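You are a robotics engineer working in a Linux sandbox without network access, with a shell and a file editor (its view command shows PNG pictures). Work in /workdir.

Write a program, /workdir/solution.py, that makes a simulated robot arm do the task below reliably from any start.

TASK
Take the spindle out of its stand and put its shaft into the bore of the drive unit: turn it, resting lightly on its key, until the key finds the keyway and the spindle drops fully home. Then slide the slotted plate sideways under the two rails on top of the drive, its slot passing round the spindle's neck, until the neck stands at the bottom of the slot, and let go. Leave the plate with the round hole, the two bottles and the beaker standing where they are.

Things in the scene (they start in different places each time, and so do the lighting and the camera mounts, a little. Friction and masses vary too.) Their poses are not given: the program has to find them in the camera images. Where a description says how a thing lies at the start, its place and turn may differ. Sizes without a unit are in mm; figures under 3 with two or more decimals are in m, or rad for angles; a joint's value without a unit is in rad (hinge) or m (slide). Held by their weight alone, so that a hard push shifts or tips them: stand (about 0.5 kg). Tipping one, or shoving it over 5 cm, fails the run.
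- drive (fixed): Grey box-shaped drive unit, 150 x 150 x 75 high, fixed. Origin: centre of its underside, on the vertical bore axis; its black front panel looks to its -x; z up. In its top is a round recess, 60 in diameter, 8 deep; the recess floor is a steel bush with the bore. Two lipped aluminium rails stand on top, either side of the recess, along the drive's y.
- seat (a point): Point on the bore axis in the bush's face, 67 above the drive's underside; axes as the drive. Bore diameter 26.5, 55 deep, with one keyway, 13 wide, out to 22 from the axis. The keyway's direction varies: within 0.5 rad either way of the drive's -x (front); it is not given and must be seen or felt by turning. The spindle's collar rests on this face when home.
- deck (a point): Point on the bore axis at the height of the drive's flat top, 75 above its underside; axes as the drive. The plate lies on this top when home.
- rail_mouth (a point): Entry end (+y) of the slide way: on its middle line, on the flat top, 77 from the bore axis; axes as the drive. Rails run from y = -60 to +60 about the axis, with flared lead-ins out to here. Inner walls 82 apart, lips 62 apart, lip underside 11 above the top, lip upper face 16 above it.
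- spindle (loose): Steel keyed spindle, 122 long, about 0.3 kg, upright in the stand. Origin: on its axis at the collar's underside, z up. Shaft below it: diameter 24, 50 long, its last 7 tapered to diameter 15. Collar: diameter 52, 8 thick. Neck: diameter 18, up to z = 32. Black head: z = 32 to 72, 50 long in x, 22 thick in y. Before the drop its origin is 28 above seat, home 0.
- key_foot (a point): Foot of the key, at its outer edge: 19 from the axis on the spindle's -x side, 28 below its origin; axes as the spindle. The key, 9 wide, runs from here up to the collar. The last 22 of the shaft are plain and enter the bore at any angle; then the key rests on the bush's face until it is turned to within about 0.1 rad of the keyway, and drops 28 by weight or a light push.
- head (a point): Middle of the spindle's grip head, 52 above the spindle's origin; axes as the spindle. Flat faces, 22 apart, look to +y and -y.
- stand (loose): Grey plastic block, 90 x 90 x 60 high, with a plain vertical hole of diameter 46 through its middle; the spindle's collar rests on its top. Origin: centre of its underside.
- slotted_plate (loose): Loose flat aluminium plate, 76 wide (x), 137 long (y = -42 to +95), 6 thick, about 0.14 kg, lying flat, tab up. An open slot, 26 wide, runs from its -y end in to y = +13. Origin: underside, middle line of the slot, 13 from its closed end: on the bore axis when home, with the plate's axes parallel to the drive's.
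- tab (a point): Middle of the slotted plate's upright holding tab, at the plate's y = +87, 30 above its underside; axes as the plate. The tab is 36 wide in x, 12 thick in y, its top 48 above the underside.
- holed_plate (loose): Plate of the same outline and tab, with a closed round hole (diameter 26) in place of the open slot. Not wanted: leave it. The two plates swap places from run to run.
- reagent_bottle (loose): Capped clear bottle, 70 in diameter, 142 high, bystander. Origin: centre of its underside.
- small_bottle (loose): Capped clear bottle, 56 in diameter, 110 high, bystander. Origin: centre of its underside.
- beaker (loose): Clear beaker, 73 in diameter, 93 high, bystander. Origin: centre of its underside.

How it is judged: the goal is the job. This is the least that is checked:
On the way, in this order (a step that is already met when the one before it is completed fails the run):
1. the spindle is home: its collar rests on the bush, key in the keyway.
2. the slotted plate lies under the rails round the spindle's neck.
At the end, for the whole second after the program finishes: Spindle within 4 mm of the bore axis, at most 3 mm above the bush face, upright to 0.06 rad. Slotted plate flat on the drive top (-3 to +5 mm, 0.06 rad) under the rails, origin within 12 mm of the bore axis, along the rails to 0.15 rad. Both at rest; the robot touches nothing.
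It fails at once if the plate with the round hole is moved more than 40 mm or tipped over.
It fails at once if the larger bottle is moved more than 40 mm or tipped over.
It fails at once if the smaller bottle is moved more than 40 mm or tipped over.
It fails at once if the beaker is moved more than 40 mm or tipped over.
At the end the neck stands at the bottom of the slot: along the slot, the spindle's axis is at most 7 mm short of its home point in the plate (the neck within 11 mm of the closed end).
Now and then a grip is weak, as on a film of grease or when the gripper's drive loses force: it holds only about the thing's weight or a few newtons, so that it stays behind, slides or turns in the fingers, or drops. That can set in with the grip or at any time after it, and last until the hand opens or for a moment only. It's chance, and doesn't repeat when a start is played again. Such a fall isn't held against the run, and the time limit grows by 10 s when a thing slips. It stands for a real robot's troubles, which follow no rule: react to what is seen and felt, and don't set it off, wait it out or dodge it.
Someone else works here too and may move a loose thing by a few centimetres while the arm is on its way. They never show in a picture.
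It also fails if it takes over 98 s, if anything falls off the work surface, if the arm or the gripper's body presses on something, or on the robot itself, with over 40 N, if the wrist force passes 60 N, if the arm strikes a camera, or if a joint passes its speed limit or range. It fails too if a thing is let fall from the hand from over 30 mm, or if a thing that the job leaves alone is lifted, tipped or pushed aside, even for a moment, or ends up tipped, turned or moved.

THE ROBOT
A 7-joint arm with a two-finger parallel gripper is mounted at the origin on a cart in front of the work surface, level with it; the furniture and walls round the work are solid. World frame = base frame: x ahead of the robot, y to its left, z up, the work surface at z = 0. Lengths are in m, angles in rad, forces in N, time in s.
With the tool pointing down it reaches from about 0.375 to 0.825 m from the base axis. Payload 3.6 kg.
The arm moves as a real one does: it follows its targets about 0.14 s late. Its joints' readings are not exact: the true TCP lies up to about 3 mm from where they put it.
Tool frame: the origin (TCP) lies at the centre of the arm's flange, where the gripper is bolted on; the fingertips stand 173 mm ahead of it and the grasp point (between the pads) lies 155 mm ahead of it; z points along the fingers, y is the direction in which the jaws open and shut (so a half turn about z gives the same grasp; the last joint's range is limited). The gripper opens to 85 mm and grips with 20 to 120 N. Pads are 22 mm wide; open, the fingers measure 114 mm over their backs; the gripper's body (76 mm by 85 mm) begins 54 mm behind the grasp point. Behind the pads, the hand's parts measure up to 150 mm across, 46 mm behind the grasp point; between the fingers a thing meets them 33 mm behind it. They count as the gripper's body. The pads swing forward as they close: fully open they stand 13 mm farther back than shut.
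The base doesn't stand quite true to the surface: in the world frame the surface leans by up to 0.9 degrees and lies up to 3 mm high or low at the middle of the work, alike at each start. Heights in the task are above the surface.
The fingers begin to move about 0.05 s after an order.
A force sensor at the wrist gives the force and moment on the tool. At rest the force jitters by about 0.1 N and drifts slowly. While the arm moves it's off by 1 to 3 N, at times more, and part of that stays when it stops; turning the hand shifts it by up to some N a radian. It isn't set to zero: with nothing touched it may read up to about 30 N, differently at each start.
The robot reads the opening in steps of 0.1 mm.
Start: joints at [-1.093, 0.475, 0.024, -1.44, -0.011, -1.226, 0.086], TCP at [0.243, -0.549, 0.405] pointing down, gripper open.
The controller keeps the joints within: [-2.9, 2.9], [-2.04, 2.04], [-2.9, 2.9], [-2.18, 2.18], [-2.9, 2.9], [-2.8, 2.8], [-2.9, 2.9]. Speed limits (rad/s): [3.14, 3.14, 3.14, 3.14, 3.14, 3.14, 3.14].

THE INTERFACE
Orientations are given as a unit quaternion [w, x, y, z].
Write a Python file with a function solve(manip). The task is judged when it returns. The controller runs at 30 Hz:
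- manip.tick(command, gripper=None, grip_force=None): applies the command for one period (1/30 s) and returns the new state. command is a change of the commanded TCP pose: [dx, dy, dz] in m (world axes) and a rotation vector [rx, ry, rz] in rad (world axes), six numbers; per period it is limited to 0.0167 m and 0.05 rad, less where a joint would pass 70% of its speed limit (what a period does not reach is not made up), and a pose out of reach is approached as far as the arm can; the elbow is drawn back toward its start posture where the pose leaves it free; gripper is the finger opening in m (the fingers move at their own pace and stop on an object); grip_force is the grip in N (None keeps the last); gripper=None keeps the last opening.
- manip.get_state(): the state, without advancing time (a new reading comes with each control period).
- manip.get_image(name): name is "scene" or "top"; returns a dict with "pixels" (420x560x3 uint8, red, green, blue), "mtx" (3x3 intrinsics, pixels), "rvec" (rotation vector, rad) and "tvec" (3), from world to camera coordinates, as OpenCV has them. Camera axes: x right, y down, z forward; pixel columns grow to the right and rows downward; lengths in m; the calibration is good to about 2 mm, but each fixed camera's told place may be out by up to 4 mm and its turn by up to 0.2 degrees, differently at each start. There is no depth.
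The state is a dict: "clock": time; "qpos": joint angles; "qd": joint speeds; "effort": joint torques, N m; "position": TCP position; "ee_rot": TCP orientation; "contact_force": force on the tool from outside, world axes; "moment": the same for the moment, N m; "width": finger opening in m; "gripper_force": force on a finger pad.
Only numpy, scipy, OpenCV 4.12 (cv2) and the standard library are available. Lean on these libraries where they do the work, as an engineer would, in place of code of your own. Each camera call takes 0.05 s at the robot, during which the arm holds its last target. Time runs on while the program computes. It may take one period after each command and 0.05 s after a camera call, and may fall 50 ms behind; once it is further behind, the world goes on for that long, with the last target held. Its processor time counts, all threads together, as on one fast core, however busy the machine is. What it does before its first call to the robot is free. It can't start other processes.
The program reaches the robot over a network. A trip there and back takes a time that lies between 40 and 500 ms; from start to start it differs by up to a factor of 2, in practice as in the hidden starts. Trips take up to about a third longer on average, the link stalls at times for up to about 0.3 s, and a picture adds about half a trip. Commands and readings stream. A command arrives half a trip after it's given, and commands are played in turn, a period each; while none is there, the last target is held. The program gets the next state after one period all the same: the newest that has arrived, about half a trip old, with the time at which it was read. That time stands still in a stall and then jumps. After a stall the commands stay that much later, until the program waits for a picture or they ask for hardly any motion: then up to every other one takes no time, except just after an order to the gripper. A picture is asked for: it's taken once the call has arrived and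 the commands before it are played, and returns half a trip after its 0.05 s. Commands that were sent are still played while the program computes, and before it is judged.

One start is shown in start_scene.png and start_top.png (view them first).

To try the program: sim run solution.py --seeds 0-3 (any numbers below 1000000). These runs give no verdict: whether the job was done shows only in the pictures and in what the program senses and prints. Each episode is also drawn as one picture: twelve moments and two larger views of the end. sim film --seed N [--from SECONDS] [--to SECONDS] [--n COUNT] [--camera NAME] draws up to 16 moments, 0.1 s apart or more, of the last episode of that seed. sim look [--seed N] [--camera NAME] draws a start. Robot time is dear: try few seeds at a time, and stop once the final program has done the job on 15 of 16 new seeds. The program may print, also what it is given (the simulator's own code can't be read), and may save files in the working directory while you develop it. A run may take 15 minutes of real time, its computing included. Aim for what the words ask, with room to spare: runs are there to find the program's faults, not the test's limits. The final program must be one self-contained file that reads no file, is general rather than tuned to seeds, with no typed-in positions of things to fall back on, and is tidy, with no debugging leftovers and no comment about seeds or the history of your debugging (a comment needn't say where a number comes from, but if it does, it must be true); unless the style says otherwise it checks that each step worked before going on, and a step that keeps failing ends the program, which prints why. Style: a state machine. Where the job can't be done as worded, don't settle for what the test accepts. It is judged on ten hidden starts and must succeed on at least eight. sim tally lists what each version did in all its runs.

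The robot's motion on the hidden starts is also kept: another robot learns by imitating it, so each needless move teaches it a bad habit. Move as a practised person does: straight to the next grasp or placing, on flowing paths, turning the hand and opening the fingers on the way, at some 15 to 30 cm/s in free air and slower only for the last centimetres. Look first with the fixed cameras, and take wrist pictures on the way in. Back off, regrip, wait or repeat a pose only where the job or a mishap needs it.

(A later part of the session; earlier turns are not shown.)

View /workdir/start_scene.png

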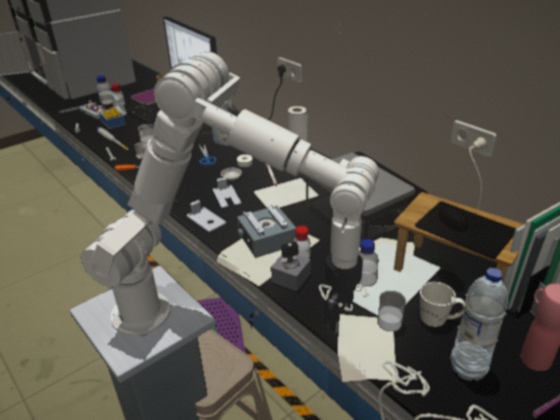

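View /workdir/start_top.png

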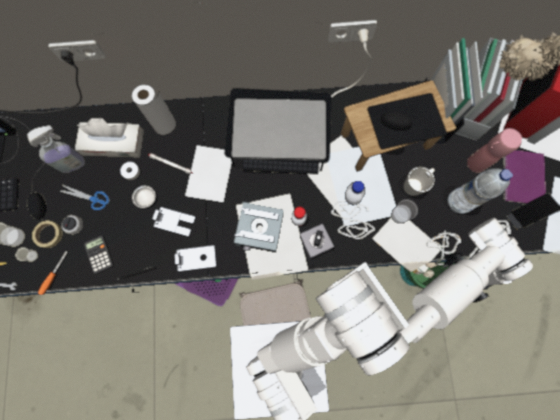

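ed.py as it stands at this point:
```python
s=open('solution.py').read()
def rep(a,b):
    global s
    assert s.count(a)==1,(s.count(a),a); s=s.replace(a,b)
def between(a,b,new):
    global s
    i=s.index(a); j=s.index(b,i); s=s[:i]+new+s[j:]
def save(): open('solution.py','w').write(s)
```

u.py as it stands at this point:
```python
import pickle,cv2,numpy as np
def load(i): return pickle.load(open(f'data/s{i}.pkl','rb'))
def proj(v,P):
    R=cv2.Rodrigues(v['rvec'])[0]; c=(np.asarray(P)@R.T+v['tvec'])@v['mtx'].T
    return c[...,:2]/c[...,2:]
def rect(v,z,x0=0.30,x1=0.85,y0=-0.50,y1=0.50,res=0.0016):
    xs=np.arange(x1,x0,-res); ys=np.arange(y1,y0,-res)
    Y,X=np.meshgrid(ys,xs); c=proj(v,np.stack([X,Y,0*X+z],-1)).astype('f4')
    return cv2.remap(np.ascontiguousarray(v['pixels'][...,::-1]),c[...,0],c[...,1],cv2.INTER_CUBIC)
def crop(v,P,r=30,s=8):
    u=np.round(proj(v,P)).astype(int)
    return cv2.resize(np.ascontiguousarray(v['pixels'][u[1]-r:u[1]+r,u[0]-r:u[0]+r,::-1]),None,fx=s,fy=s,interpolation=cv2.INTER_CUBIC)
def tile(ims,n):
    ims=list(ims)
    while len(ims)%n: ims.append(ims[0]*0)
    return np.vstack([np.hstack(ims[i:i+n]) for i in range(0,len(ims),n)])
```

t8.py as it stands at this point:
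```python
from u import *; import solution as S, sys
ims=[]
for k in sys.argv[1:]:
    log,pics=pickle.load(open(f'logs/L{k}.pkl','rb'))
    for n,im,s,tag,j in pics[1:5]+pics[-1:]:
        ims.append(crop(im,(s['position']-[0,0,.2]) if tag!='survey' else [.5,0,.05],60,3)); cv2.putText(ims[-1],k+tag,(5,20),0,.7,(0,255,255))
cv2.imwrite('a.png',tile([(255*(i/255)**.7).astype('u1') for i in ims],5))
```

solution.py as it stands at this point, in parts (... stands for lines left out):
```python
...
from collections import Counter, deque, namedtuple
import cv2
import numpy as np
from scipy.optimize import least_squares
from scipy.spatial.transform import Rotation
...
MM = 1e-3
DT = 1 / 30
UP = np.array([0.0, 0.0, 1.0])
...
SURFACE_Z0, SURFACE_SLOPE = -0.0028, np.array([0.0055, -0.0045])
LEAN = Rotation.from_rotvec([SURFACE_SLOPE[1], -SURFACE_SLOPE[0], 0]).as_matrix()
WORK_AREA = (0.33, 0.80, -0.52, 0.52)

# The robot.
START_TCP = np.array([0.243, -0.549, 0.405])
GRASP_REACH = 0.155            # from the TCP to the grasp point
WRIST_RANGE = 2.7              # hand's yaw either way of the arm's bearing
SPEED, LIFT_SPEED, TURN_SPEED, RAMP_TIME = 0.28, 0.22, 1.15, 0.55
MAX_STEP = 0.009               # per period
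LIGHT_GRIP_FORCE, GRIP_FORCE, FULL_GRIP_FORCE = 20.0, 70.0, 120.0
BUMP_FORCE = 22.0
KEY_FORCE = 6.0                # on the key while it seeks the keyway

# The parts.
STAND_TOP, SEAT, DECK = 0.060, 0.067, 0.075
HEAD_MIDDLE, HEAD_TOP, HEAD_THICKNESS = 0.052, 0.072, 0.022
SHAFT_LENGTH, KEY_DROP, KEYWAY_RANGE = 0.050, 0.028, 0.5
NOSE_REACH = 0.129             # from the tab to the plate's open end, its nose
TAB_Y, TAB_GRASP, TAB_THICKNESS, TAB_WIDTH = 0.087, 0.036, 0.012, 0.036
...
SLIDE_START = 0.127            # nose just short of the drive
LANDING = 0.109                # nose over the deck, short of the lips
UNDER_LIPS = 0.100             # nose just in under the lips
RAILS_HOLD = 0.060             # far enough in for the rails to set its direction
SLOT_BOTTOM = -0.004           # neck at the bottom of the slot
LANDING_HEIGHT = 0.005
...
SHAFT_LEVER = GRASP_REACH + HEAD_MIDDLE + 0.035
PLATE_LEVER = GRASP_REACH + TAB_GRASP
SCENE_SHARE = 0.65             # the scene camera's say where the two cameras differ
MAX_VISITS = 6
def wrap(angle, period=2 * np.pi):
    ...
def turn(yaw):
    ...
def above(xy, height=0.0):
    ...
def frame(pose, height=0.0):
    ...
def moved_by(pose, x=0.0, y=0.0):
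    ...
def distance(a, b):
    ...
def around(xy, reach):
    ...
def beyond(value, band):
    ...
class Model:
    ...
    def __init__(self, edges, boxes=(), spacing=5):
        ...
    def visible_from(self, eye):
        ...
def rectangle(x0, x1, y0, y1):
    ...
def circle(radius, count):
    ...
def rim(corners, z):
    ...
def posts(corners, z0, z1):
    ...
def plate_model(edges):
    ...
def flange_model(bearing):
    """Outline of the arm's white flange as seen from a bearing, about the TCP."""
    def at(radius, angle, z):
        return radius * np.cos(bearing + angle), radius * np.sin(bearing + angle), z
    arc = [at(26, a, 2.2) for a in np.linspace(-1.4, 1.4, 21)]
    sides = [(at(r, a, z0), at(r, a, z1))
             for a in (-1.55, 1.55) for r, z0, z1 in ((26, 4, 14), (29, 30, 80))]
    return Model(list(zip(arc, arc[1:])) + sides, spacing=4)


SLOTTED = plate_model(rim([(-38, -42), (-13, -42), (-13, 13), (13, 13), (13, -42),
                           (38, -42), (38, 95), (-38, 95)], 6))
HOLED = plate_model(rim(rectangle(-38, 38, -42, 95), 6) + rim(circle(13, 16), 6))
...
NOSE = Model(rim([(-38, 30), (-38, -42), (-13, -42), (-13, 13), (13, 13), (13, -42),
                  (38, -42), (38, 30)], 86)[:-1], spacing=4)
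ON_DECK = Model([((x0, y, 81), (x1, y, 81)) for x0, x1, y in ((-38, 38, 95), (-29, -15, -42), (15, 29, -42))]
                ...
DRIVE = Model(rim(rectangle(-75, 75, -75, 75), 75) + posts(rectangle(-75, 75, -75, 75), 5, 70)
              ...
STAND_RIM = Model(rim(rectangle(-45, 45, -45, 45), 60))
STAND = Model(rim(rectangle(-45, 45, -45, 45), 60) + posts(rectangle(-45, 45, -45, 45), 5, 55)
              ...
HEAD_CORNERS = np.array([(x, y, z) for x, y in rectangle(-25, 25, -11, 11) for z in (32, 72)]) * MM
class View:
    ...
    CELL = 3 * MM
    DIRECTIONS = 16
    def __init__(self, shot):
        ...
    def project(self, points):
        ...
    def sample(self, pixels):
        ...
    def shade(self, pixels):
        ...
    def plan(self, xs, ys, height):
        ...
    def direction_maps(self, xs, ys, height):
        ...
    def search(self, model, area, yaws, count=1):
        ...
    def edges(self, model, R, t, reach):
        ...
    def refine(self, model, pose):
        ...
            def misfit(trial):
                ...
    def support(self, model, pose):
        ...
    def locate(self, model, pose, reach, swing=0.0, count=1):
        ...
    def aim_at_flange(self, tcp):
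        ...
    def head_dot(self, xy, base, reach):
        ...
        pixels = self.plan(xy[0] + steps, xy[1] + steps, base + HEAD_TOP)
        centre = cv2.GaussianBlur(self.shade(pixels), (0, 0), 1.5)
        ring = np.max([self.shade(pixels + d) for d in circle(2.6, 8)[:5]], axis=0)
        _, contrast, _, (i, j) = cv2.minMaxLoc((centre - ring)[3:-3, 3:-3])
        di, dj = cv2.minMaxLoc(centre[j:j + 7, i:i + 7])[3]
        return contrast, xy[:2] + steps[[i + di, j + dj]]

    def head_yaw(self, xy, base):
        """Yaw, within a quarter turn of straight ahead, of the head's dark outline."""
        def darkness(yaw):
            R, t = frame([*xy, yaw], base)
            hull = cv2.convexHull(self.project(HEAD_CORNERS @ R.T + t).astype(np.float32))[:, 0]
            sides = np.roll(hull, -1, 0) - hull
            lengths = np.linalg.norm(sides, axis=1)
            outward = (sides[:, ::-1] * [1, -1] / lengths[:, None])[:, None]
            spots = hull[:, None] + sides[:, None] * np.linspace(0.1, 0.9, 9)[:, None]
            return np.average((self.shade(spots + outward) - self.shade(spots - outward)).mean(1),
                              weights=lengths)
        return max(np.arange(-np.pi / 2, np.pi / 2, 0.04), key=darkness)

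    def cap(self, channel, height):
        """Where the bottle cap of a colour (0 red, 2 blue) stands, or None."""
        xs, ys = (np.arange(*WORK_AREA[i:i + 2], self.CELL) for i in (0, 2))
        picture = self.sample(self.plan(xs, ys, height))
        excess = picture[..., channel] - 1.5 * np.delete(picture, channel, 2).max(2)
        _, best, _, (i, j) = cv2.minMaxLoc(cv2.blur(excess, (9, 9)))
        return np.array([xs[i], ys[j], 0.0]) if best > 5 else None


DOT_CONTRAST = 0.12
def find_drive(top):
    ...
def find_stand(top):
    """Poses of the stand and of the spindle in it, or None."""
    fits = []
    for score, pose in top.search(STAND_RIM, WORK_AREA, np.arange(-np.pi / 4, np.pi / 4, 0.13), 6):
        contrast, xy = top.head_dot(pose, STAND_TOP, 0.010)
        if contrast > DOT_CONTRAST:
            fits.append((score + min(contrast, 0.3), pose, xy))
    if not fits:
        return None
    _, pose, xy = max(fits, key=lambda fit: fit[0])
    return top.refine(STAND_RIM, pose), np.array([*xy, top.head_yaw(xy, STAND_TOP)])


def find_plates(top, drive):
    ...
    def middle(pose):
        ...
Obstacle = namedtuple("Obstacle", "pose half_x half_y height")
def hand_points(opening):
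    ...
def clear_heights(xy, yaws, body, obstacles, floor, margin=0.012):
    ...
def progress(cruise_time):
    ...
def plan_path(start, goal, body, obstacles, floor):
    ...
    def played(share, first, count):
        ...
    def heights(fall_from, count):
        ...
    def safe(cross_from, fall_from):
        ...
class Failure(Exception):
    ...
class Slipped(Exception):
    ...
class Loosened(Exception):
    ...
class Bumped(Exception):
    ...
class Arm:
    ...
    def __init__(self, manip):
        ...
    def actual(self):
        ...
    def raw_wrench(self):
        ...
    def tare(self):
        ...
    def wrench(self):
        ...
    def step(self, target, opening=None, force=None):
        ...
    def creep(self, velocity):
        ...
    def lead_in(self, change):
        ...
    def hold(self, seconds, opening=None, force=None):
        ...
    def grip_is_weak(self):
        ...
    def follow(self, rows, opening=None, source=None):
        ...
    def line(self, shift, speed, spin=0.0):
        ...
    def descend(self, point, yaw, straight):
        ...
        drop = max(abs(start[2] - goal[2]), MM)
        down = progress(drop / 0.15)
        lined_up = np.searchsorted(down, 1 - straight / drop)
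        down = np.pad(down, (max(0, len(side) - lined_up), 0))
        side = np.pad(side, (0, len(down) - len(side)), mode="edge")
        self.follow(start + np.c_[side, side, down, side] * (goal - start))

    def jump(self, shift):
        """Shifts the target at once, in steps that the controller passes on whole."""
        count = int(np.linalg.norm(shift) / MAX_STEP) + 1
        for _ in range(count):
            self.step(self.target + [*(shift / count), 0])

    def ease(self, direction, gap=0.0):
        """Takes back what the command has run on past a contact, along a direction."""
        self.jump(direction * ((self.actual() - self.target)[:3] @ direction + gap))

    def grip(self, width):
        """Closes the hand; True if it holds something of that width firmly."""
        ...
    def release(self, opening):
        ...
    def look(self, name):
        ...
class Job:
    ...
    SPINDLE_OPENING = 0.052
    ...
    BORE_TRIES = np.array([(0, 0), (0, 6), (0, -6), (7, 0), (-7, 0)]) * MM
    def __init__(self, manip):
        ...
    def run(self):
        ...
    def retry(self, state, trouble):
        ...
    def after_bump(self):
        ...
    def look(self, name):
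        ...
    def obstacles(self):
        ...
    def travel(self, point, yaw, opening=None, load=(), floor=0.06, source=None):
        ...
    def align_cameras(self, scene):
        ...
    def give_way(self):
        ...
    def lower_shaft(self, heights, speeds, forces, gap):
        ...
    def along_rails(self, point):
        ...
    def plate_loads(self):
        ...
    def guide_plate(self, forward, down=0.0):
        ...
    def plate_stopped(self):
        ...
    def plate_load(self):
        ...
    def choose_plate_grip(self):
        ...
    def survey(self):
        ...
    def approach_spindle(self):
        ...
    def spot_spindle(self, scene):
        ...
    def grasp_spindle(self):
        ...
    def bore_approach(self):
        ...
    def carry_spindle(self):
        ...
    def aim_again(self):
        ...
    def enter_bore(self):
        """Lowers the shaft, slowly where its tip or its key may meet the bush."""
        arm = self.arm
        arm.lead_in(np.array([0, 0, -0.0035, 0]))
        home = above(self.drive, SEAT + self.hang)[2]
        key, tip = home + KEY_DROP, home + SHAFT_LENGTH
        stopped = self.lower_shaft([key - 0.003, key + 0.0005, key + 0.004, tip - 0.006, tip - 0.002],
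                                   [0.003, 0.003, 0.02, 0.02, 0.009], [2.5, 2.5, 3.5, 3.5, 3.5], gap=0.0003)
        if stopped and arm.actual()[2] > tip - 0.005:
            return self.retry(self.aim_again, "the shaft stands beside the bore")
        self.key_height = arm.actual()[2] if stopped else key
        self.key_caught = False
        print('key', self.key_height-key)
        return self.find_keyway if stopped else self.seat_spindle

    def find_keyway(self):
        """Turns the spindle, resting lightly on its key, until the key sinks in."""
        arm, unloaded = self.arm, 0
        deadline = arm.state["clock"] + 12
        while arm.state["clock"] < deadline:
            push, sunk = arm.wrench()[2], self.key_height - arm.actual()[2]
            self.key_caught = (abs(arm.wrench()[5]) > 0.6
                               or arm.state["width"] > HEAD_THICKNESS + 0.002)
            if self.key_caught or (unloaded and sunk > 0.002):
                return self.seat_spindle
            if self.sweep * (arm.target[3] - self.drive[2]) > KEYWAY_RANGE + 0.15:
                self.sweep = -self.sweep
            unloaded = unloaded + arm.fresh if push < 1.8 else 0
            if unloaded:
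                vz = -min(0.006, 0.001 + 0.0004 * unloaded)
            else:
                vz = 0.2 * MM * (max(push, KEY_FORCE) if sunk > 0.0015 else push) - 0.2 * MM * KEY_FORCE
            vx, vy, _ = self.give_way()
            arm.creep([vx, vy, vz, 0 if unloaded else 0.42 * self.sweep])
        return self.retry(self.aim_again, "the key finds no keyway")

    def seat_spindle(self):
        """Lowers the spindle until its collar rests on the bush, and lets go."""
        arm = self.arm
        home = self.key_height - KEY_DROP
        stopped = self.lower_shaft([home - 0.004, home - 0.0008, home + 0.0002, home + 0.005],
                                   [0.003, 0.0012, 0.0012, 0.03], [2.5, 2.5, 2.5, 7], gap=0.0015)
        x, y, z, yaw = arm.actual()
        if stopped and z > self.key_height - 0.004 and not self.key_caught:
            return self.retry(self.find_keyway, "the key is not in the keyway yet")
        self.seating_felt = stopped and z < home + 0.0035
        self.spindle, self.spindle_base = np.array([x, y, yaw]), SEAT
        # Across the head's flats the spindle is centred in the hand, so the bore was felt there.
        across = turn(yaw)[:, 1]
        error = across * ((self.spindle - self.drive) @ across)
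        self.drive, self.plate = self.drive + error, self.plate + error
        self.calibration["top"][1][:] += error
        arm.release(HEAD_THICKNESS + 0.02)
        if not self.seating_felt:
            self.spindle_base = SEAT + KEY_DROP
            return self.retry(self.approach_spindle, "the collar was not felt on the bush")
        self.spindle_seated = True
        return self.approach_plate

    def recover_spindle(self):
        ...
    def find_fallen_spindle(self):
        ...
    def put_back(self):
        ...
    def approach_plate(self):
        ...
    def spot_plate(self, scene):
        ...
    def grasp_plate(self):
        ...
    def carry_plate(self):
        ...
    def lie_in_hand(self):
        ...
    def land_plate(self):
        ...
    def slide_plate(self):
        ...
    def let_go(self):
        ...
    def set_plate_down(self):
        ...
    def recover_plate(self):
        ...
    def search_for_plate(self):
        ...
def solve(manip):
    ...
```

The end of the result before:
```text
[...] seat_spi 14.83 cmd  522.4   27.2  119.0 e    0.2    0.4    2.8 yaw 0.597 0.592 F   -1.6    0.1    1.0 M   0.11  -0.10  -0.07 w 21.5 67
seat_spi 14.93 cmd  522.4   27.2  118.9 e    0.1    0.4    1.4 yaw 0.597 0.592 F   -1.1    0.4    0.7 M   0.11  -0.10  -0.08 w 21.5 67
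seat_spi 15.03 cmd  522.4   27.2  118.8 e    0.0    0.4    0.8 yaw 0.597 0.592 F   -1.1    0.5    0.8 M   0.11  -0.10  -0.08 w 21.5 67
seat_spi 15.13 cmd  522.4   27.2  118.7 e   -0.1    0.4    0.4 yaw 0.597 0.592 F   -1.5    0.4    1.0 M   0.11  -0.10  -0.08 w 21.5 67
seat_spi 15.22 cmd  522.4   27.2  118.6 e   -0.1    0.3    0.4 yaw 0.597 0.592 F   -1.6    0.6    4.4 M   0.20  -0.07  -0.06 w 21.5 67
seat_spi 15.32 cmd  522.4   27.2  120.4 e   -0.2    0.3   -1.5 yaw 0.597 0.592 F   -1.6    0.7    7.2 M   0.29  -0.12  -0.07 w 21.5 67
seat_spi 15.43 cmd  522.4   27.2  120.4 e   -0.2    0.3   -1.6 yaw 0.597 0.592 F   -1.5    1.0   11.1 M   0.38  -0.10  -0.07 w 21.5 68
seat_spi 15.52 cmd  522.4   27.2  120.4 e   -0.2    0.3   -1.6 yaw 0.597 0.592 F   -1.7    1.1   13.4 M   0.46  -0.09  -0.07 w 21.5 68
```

```bash
cd /workdir && cat > e1.py <<'EOF'
from ed import *
rep("arc = [at(26, a, 2.2)", "arc = [at(26, a, 3)")
rep("MAX_STEP = 0.009               # per period", "MAX_STEP, MAX_TURN = 0.009, 0.03    # per period")
between("    def head_yaw(self", "    def cap(self", '''    def head_outline(self, pose, base):
        """How much darker the picture is just inside the head's outline than outside."""
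        R, t = frame(pose, base)
        hull = cv2.convexHull(self.project(HEAD_CORNERS @ R.T + t).astype(np.float32))[:, 0]
        sides = np.roll(hull, -1, 0) - hull
        lengths = np.linalg.norm(sides, axis=1)
        outward = (sides[:, ::-1] * [1, -1] / lengths[:, None])[:, None]
        spots = hull[:, None] + sides[:, None] * np.linspace(0.1, 0.9, 9)[:, None]
        return np.average((self.shade(spots + outward) - self.shade(spots - outward)).mean(1),
                          weights=lengths)

    def head_pose(self, places, base, yaws):
        """(outline, pose) of the head, the best of some places and yaws."""
        poses = [np.array([*xy[:2], yaw]) for xy in places for yaw in yaws]
        return max(((self.head_outline(p, base), p) for p in poses), key=lambda fit: fit[0])

''')
rep("return top.refine(STAND_RIM, pose), np.array([*xy, top.head_yaw(xy, STAND_TOP)])",
    "yaws = np.arange(-np.pi / 2, np.pi / 2, 0.04)\n    return top.refine(STAND_RIM, pose), top.head_pose([xy], STAND_TOP, yaws)[1]")
between("    def jump(self", "    def ease(self", '''    def jump(self, shift, spin=0.0):
        """Shifts the target at once, in steps that the controller passes on whole."""
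        count = int(max(np.linalg.norm(shift) / MAX_STEP, abs(spin) / MAX_TURN)) + 1
        for _ in range(count):
            self.step(self.target + np.array([*shift, spin]) / count)

''')
rep("[2.5, 2.5, 3.5, 3.5, 3.5], gap=0.0003)", "[2.5, 2.5, 3.5, 3.5, 3.5], gap=0.0015)")
between("    def find_keyway(self", "    def seat_spindle(self", '''    def find_keyway(self):
        """Turns the spindle, resting lightly on its key, until the key comes free."""
        arm = self.arm
        deadline = arm.state["clock"] + 10
        while arm.state["clock"] < deadline:
            push, twist = arm.wrench()[[2, 5]]
            _, _, z, yaw = arm.actual()
            lead = self.sweep * (arm.target[3] - yaw)
            if abs(twist) > 0.6 or arm.state["width"] > HEAD_THICKNESS + 0.002:
                arm.jump(np.zeros(3), -self.sweep * (lead + KEY_PLAY))
                return self.seat_spindle
            if push < 1.8:
                # The command has run on past the place where the key came free.
                arm.jump(np.zeros(3), -self.sweep * max(0, lead - KEY_PLAY))
                return self.sink_key
            if self.sweep * (arm.target[3] - self.drive[2]) > KEYWAY_RANGE + 0.15:
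                self.sweep, self.sweeps = -self.sweep, self.sweeps + 1
            vx, vy, _ = self.give_way()
            arm.creep([vx, vy, 0.25 * MM * (push - KEY_FORCE), 0.42 * self.sweep])
        return self.retry(self.aim_again, "the key finds no keyway")

''')
open('/tmp/x','w')
EOF
python - <<'EOF'
import pickle,numpy as np,cv2
from u import *
ims=[]
for k in (7,8):
    log,pics=pickle.load(open(f'logs/L{k}.pkl','rb'))
    print([(p[0],p[3]) for p in pics])
log,pics=pickle.load(open('logs/L7.pkl','rb'))
j=pics[3][4]; print(j)
ims=[crop(pics[i][1],[*j['drive'][:2],0.1],40,6) for i in (2,3,-1)]
cv2.imwrite('v.png',tile(ims,3))
EOF
```

View /workdir/v.png

```text
[('top', 'survey'), ('scene', 'survey'), ('scene', 'approach_spindle'), ('scene', 'approach_spindle'), ('top', 'end'), ('scene', 'end')]
[('top', 'survey'), ('scene', 'survey'), ('scene', 'approach_spindle'), ('scene', 'approach_plate'), ('scene', 'approach_plate'), ('scene', 'approach_plate'), ('scene', 'approach_plate'), ('scene', 'approach_plate'), ('top', 'land_plate'), ('top', 'end'), ('scene', 'end')]
{'drive': array([ 0.58048613,  0.05070992, -0.16480986]), 'stand': array([ 0.51977298, -0.25542731, -0.34300517]), 'spindle': array([0.58014185, 0.05057419, 0.37554005]), 'spindle_base': array(0.095), 'plate': array([0.49661517, 0.32259605, 1.22025312]), 'holed': array([ 0.60620678,  0.25783371, -0.32857815]), 'plate_base': array(0.), 'plate_in_scene': array([0.49893996, 0.32291116, 1.22986816]), 'hang': array(0.05149898), 'key_height': array(0.14680129)}
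```

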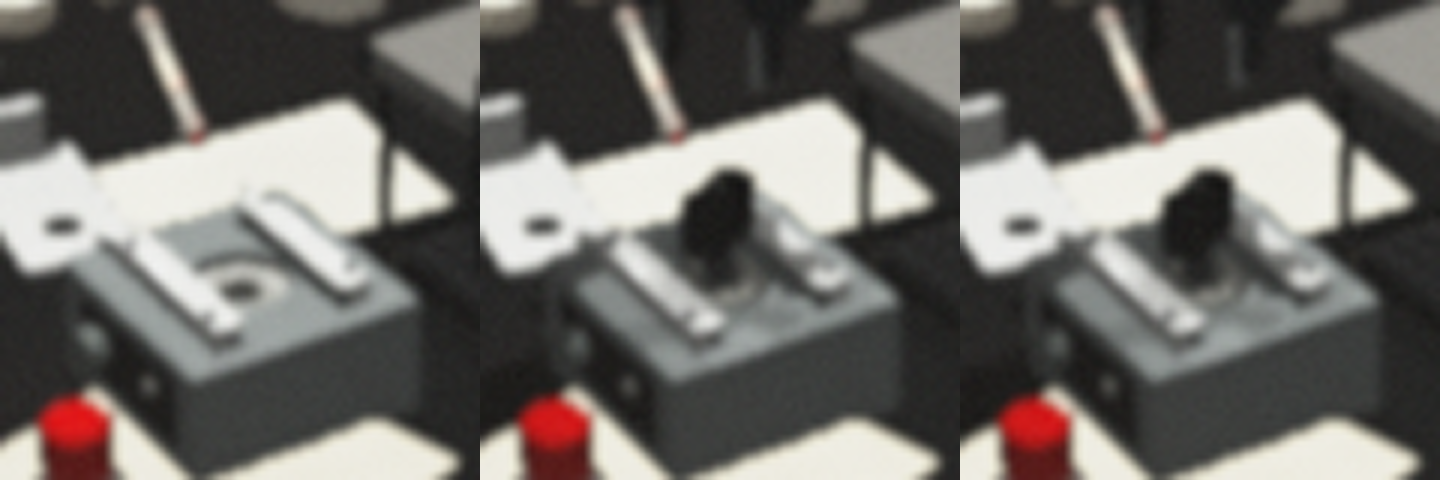

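```bash
cd /workdir && python - <<'EOF'
t=open('e1.py').read()
t=t[:t.index('between("    def find_keyway(self"')]
t+='''
rep("KEYWAY_RANGE = 0.050, 0.028, 0.5","KEYWAY_RANGE = 0.050, 0.028, 0.5\\nKEY_PLAY = 0.12                # from the keyway's edge to its middle")
between("        self.key_height = arm.actual()[2] if stopped", "    def recover_spindle(self", """        self.key_height = arm.actual()[2] if stopped else key
        return self.find_keyway if stopped else self.seat_spindle

    def find_keyway(self):
        \\"\\"\\"Turns the spindle, resting lightly on its key, until the key sinks in.\\"\\"\\"
        arm = self.arm
        deadline = arm.state["clock"] + 14
        while arm.state["clock"] < deadline:
            push, twist = arm.wrench()[[2, 5]]
            caught = abs(twist) > 0.6 or arm.state["width"] > HEAD_THICKNESS + 0.002
            if caught or push < 1.8:
                # The command has run on past the place where this was felt.
                lead = self.sweep * (arm.target[3] - arm.actual()[3])
                arm.jump(0 * UP, -self.sweep * max(0, lead + (KEY_PLAY if caught else -KEY_PLAY)))
                if self.key_sinks():
                    return self.seat_spindle
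                if caught:
                    return self.retry(self.check_spindle, "the key is caught but does not sink")
            if self.sweep * (arm.target[3] - self.drive[2]) > KEYWAY_RANGE + 0.15:
                self.sweep = -self.sweep
            vx, vy, _ = self.give_way()
            arm.creep([vx, vy, 0.25 * MM * (push - KEY_FORCE), 0.42 * self.sweep])
        return self.retry(self.aim_again, "the key finds no keyway")

    def key_sinks(self):
        \\"\\"\\"Lowers the spindle without turning it; True if the key passes the bush's face.\\"\\"\\"
        started = self.arm.actual()[2] < self.key_height - 0.0006
        if started:
            self.arm.ease(UP)
        speed = 0.007 if started else 0.003
        return not self.lower_shaft([self.key_height - 0.003], [speed], [3], gap=0.0015)

    def seat_spindle(self):
        \\"\\"\\"Lowers the spindle until its collar rests on the bush, and lets go.\\"\\"\\"
        arm = self.arm
        home = self.key_height - KEY_DROP
        stopped = self.lower_shaft([home - 0.004, home - 0.0008, home + 0.0002, home + 0.005],
                                   [0.003, 0.0012, 0.0012, 0.03], [2.5, 2.5, 2.5, 7], gap=0.002)
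        x, y, z, yaw = arm.actual()
        if stopped and z > home + 0.0035 and self.visits["seat_spindle"] == 1:
            return self.retry(self.find_keyway, "the spindle sticks on its way down")
        if not stopped or z > home + 0.0035:
            return self.retry(self.check_spindle, "the collar was not felt on the bush")
        self.spindle, self.spindle_base = np.array([x, y, yaw]), SEAT
        # Across the head's flats the spindle is centred in the hand, so the bore was felt there.
        across = turn(yaw)[:, 1]
        error = across * ((self.spindle - self.drive) @ across)
        self.drive, self.plate = self.drive + error, self.plate + error
        self.calibration["top"][1][:] += error
        arm.release(HEAD_THICKNESS + 0.02)
        self.spindle_seated = True
        return self.approach_plate

    def check_spindle(self):
        \\"\\"\\"Leaves the spindle standing in the bore, to see from above how deep it is in.\\"\\"\\"
        self.arm.release(self.SPINDLE_OPENING)
        self.spindle = np.array([*self.drive[:2], self.arm.actual()[3]])
        self.spindle_base = SEAT + KEY_DROP
        return self.approach_spindle

""")
between("    def recover_spindle(self", "    def put_back(self", """    def recover_spindle(self):
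        \\"\\"\\"Goes to where a spindle that slipped may be standing.\\"\\"\\"
        if distance(self.arm.target, self.drive) < 0.03:
            return self.check_spindle
        self.arm.release(self.SPINDLE_OPENING)
        return self.approach_spindle

""")
rep("""            return self.retry(self.find_fallen_spindle, "the spindle is not where it was")""",
    """            raise Failure("the spindle stands neither in its stand nor in the bore")""")
between("        if self.visits[\\"enter_bore\\"]:", "        if self.spindle_base != STAND_TOP:", """        if self.visits["carry_spindle"]:
            places = self.drive[:2] + np.array([(0, 0), *circle(3, 6), *circle(6, 6)]) * MM
            yaws = self.drive[2] + np.arange(-0.75, 0.8, 0.25)
            on_key = scene.head_pose(places, SEAT + KEY_DROP, yaws)[0]
            home = scene.head_pose(places[:7], SEAT, yaws)[0]
            if max(on_key, home) > HEAD_OUTLINE:
                self.spindle_seated = home > on_key
                self.spindle_base = SEAT if self.spindle_seated else SEAT + KEY_DROP
                self.spindle[:2] = self.drive[:2]
                return True
""")
rep("DOT_CONTRAST = 0.12\\n","DOT_CONTRAST, HEAD_OUTLINE, PLATE_SUPPORT = 0.12, 0.3, 0.4\\n")
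rep("        self.seating_felt = False\\n","        self.plate_just_found = False\\n")
between("        if self.plate_base == 0 and not self.spot_plate", "    def grasp_plate", """        if self.plate_base == 0 and not self.spot_plate() and not self.plate_just_found:
            return self.retry(self.search_for_plate, "the plate is not seen where it was")
        self.choose_plate_grip()
        return self.grasp_plate if self.plate_grip == grip else self.approach_plate

    def spot_plate(self):
        \\"\\"\\"Follows the plate by how its fit has changed, in whichever camera shows it well.\\"\\"\\"
        for name, before in (("scene", self.plate_in_scene), ("top", self.plate)):
            support, pose = self.look(name).locate(SLOTTED, before, 0.06, swing=0.2, count=3)
            change = pose - before
            print("plate", name, support, change.round(4))
            if support > PLATE_SUPPORT:
                if distance(pose, before) > 0.006 or abs(change[2]) > 0.1:
                    self.plate, self.plate_in_scene = self.plate + change, self.plate_in_scene + change
                return True
        return False

""")
rep("""        tab = moved_by(self.plate, y=TAB_Y)
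        arm.descend(""","""        tab, self.plate_just_found = moved_by(self.plate, y=TAB_Y), False
        arm.descend(""")
rep("""            self.plate_in_scene = scene.locate(SLOTTED, self.plate, 0.009)[1]
""","""            self.plate_in_scene = scene.locate(SLOTTED, self.plate, 0.009)[1]
            self.plate_just_found = True
""")
save()
'''
open('e1.py','w').write(t)
EOF
cp solution.py sol_bak.py && python e1.py && cat > t13.py <<'EOF'
import pickle,numpy as np,time
from solution import *
for k in (4,7,8,9):
    log,pics=pickle.load(open(f'logs/L{k}.pkl','rb'))
    j=[p[4] for p in pics if 'drive' in p[4]][-1]
    fl=View(pics[2][1]); fl.aim_at_flange(pics[2][2]['position'])
    for p in pics:
        if p[0]!='scene': continue
        v=View(p[1]); v.R=fl.R
        d=j['drive']
        places = d[:2] + np.array([(0, 0), *circle(3, 6), *circle(6, 6)]) * MM
        yaws = d[2] + np.arange(-0.75, 0.8, 0.25)
        t=time.process_time()
        print(k,p[3],'onkey %.2f home %.2f'%(v.head_pose(places,SEAT+KEY_DROP,yaws)[0],v.head_pose(places[:7],SEAT,yaws)[0]),'%.3f'%(time.process_time()-t))
        if p[3]=='approach_plate':
            s,q=v.locate(SLOTTED,p[4]['plate_in_scene'],0.06,swing=.2,count=3); print('     ',s,q-p[4]['plate_in_scene'])
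        if p[3]=='survey':
            print('     base', v.locate(SLOTTED,pics[2][4]['plate'],0.015)[0])
EOF
python t13.py
```

```text
4 survey onkey 0.09 home 0.08 0.009
     base 0.5594266011206867
4 approach_spindle onkey 0.09 home 0.08 0.009
4 approach_plate onkey 0.18 home 0.52 0.009
      0.4902406757169435 [0.00278186 0.00405201 0.02598574]
4 end onkey 0.16 home 0.51 0.009
7 survey onkey -0.12 home 0.06 0.010
     base 0.5600768618225789
7 approach_spindle onkey -0.13 home 0.06 0.009
7 approach_spindle onkey 0.06 home 0.59 0.009
7 end onkey 0.07 home 0.59 0.009
8 survey onkey 0.06 home 0.04 0.009
     base 0.480214296080715
8 approach_spindle onkey 0.06 home 0.04 0.009
8 approach_plate onkey 0.11 home 0.60 0.009
      0.4074643387609434 [ 0.01007046  0.01343561 -0.01851833]
8 approach_plate onkey 0.15 home 0.60 0.009
      0.29376406394688837 [-0.00023364 -0.00325584 -0.0759147 ]
8 approach_plate onkey 0.13 home 0.58 0.009
      0.30326659660394223 [ 0.04751838  0.02745644 -0.22761343]
8 approach_plate onkey 0.14 home 0.59 0.009
      0.3139170926155607 [ 0.00507621 -0.01974171 -0.06637729]
8 approach_plate onkey 0.23 home 0.61 0.009
      0.4445926438945016 [-0.0017729  -0.00766144  0.32134265]
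8 end onkey 0.20 home 0.63 0.009
9 survey onkey 0.07 home 0.13 0.009
     base 0.5025724426899971
9 approach_spindle onkey 0.07 home 0.13 0.009
9 approach_plate onkey 0.44 home 0.75 0.009
      0.5414366343736797 [-0.02095753 -0.0107454  -0.01886956]
9 end onkey 0.52 home 0.84 0.009
```

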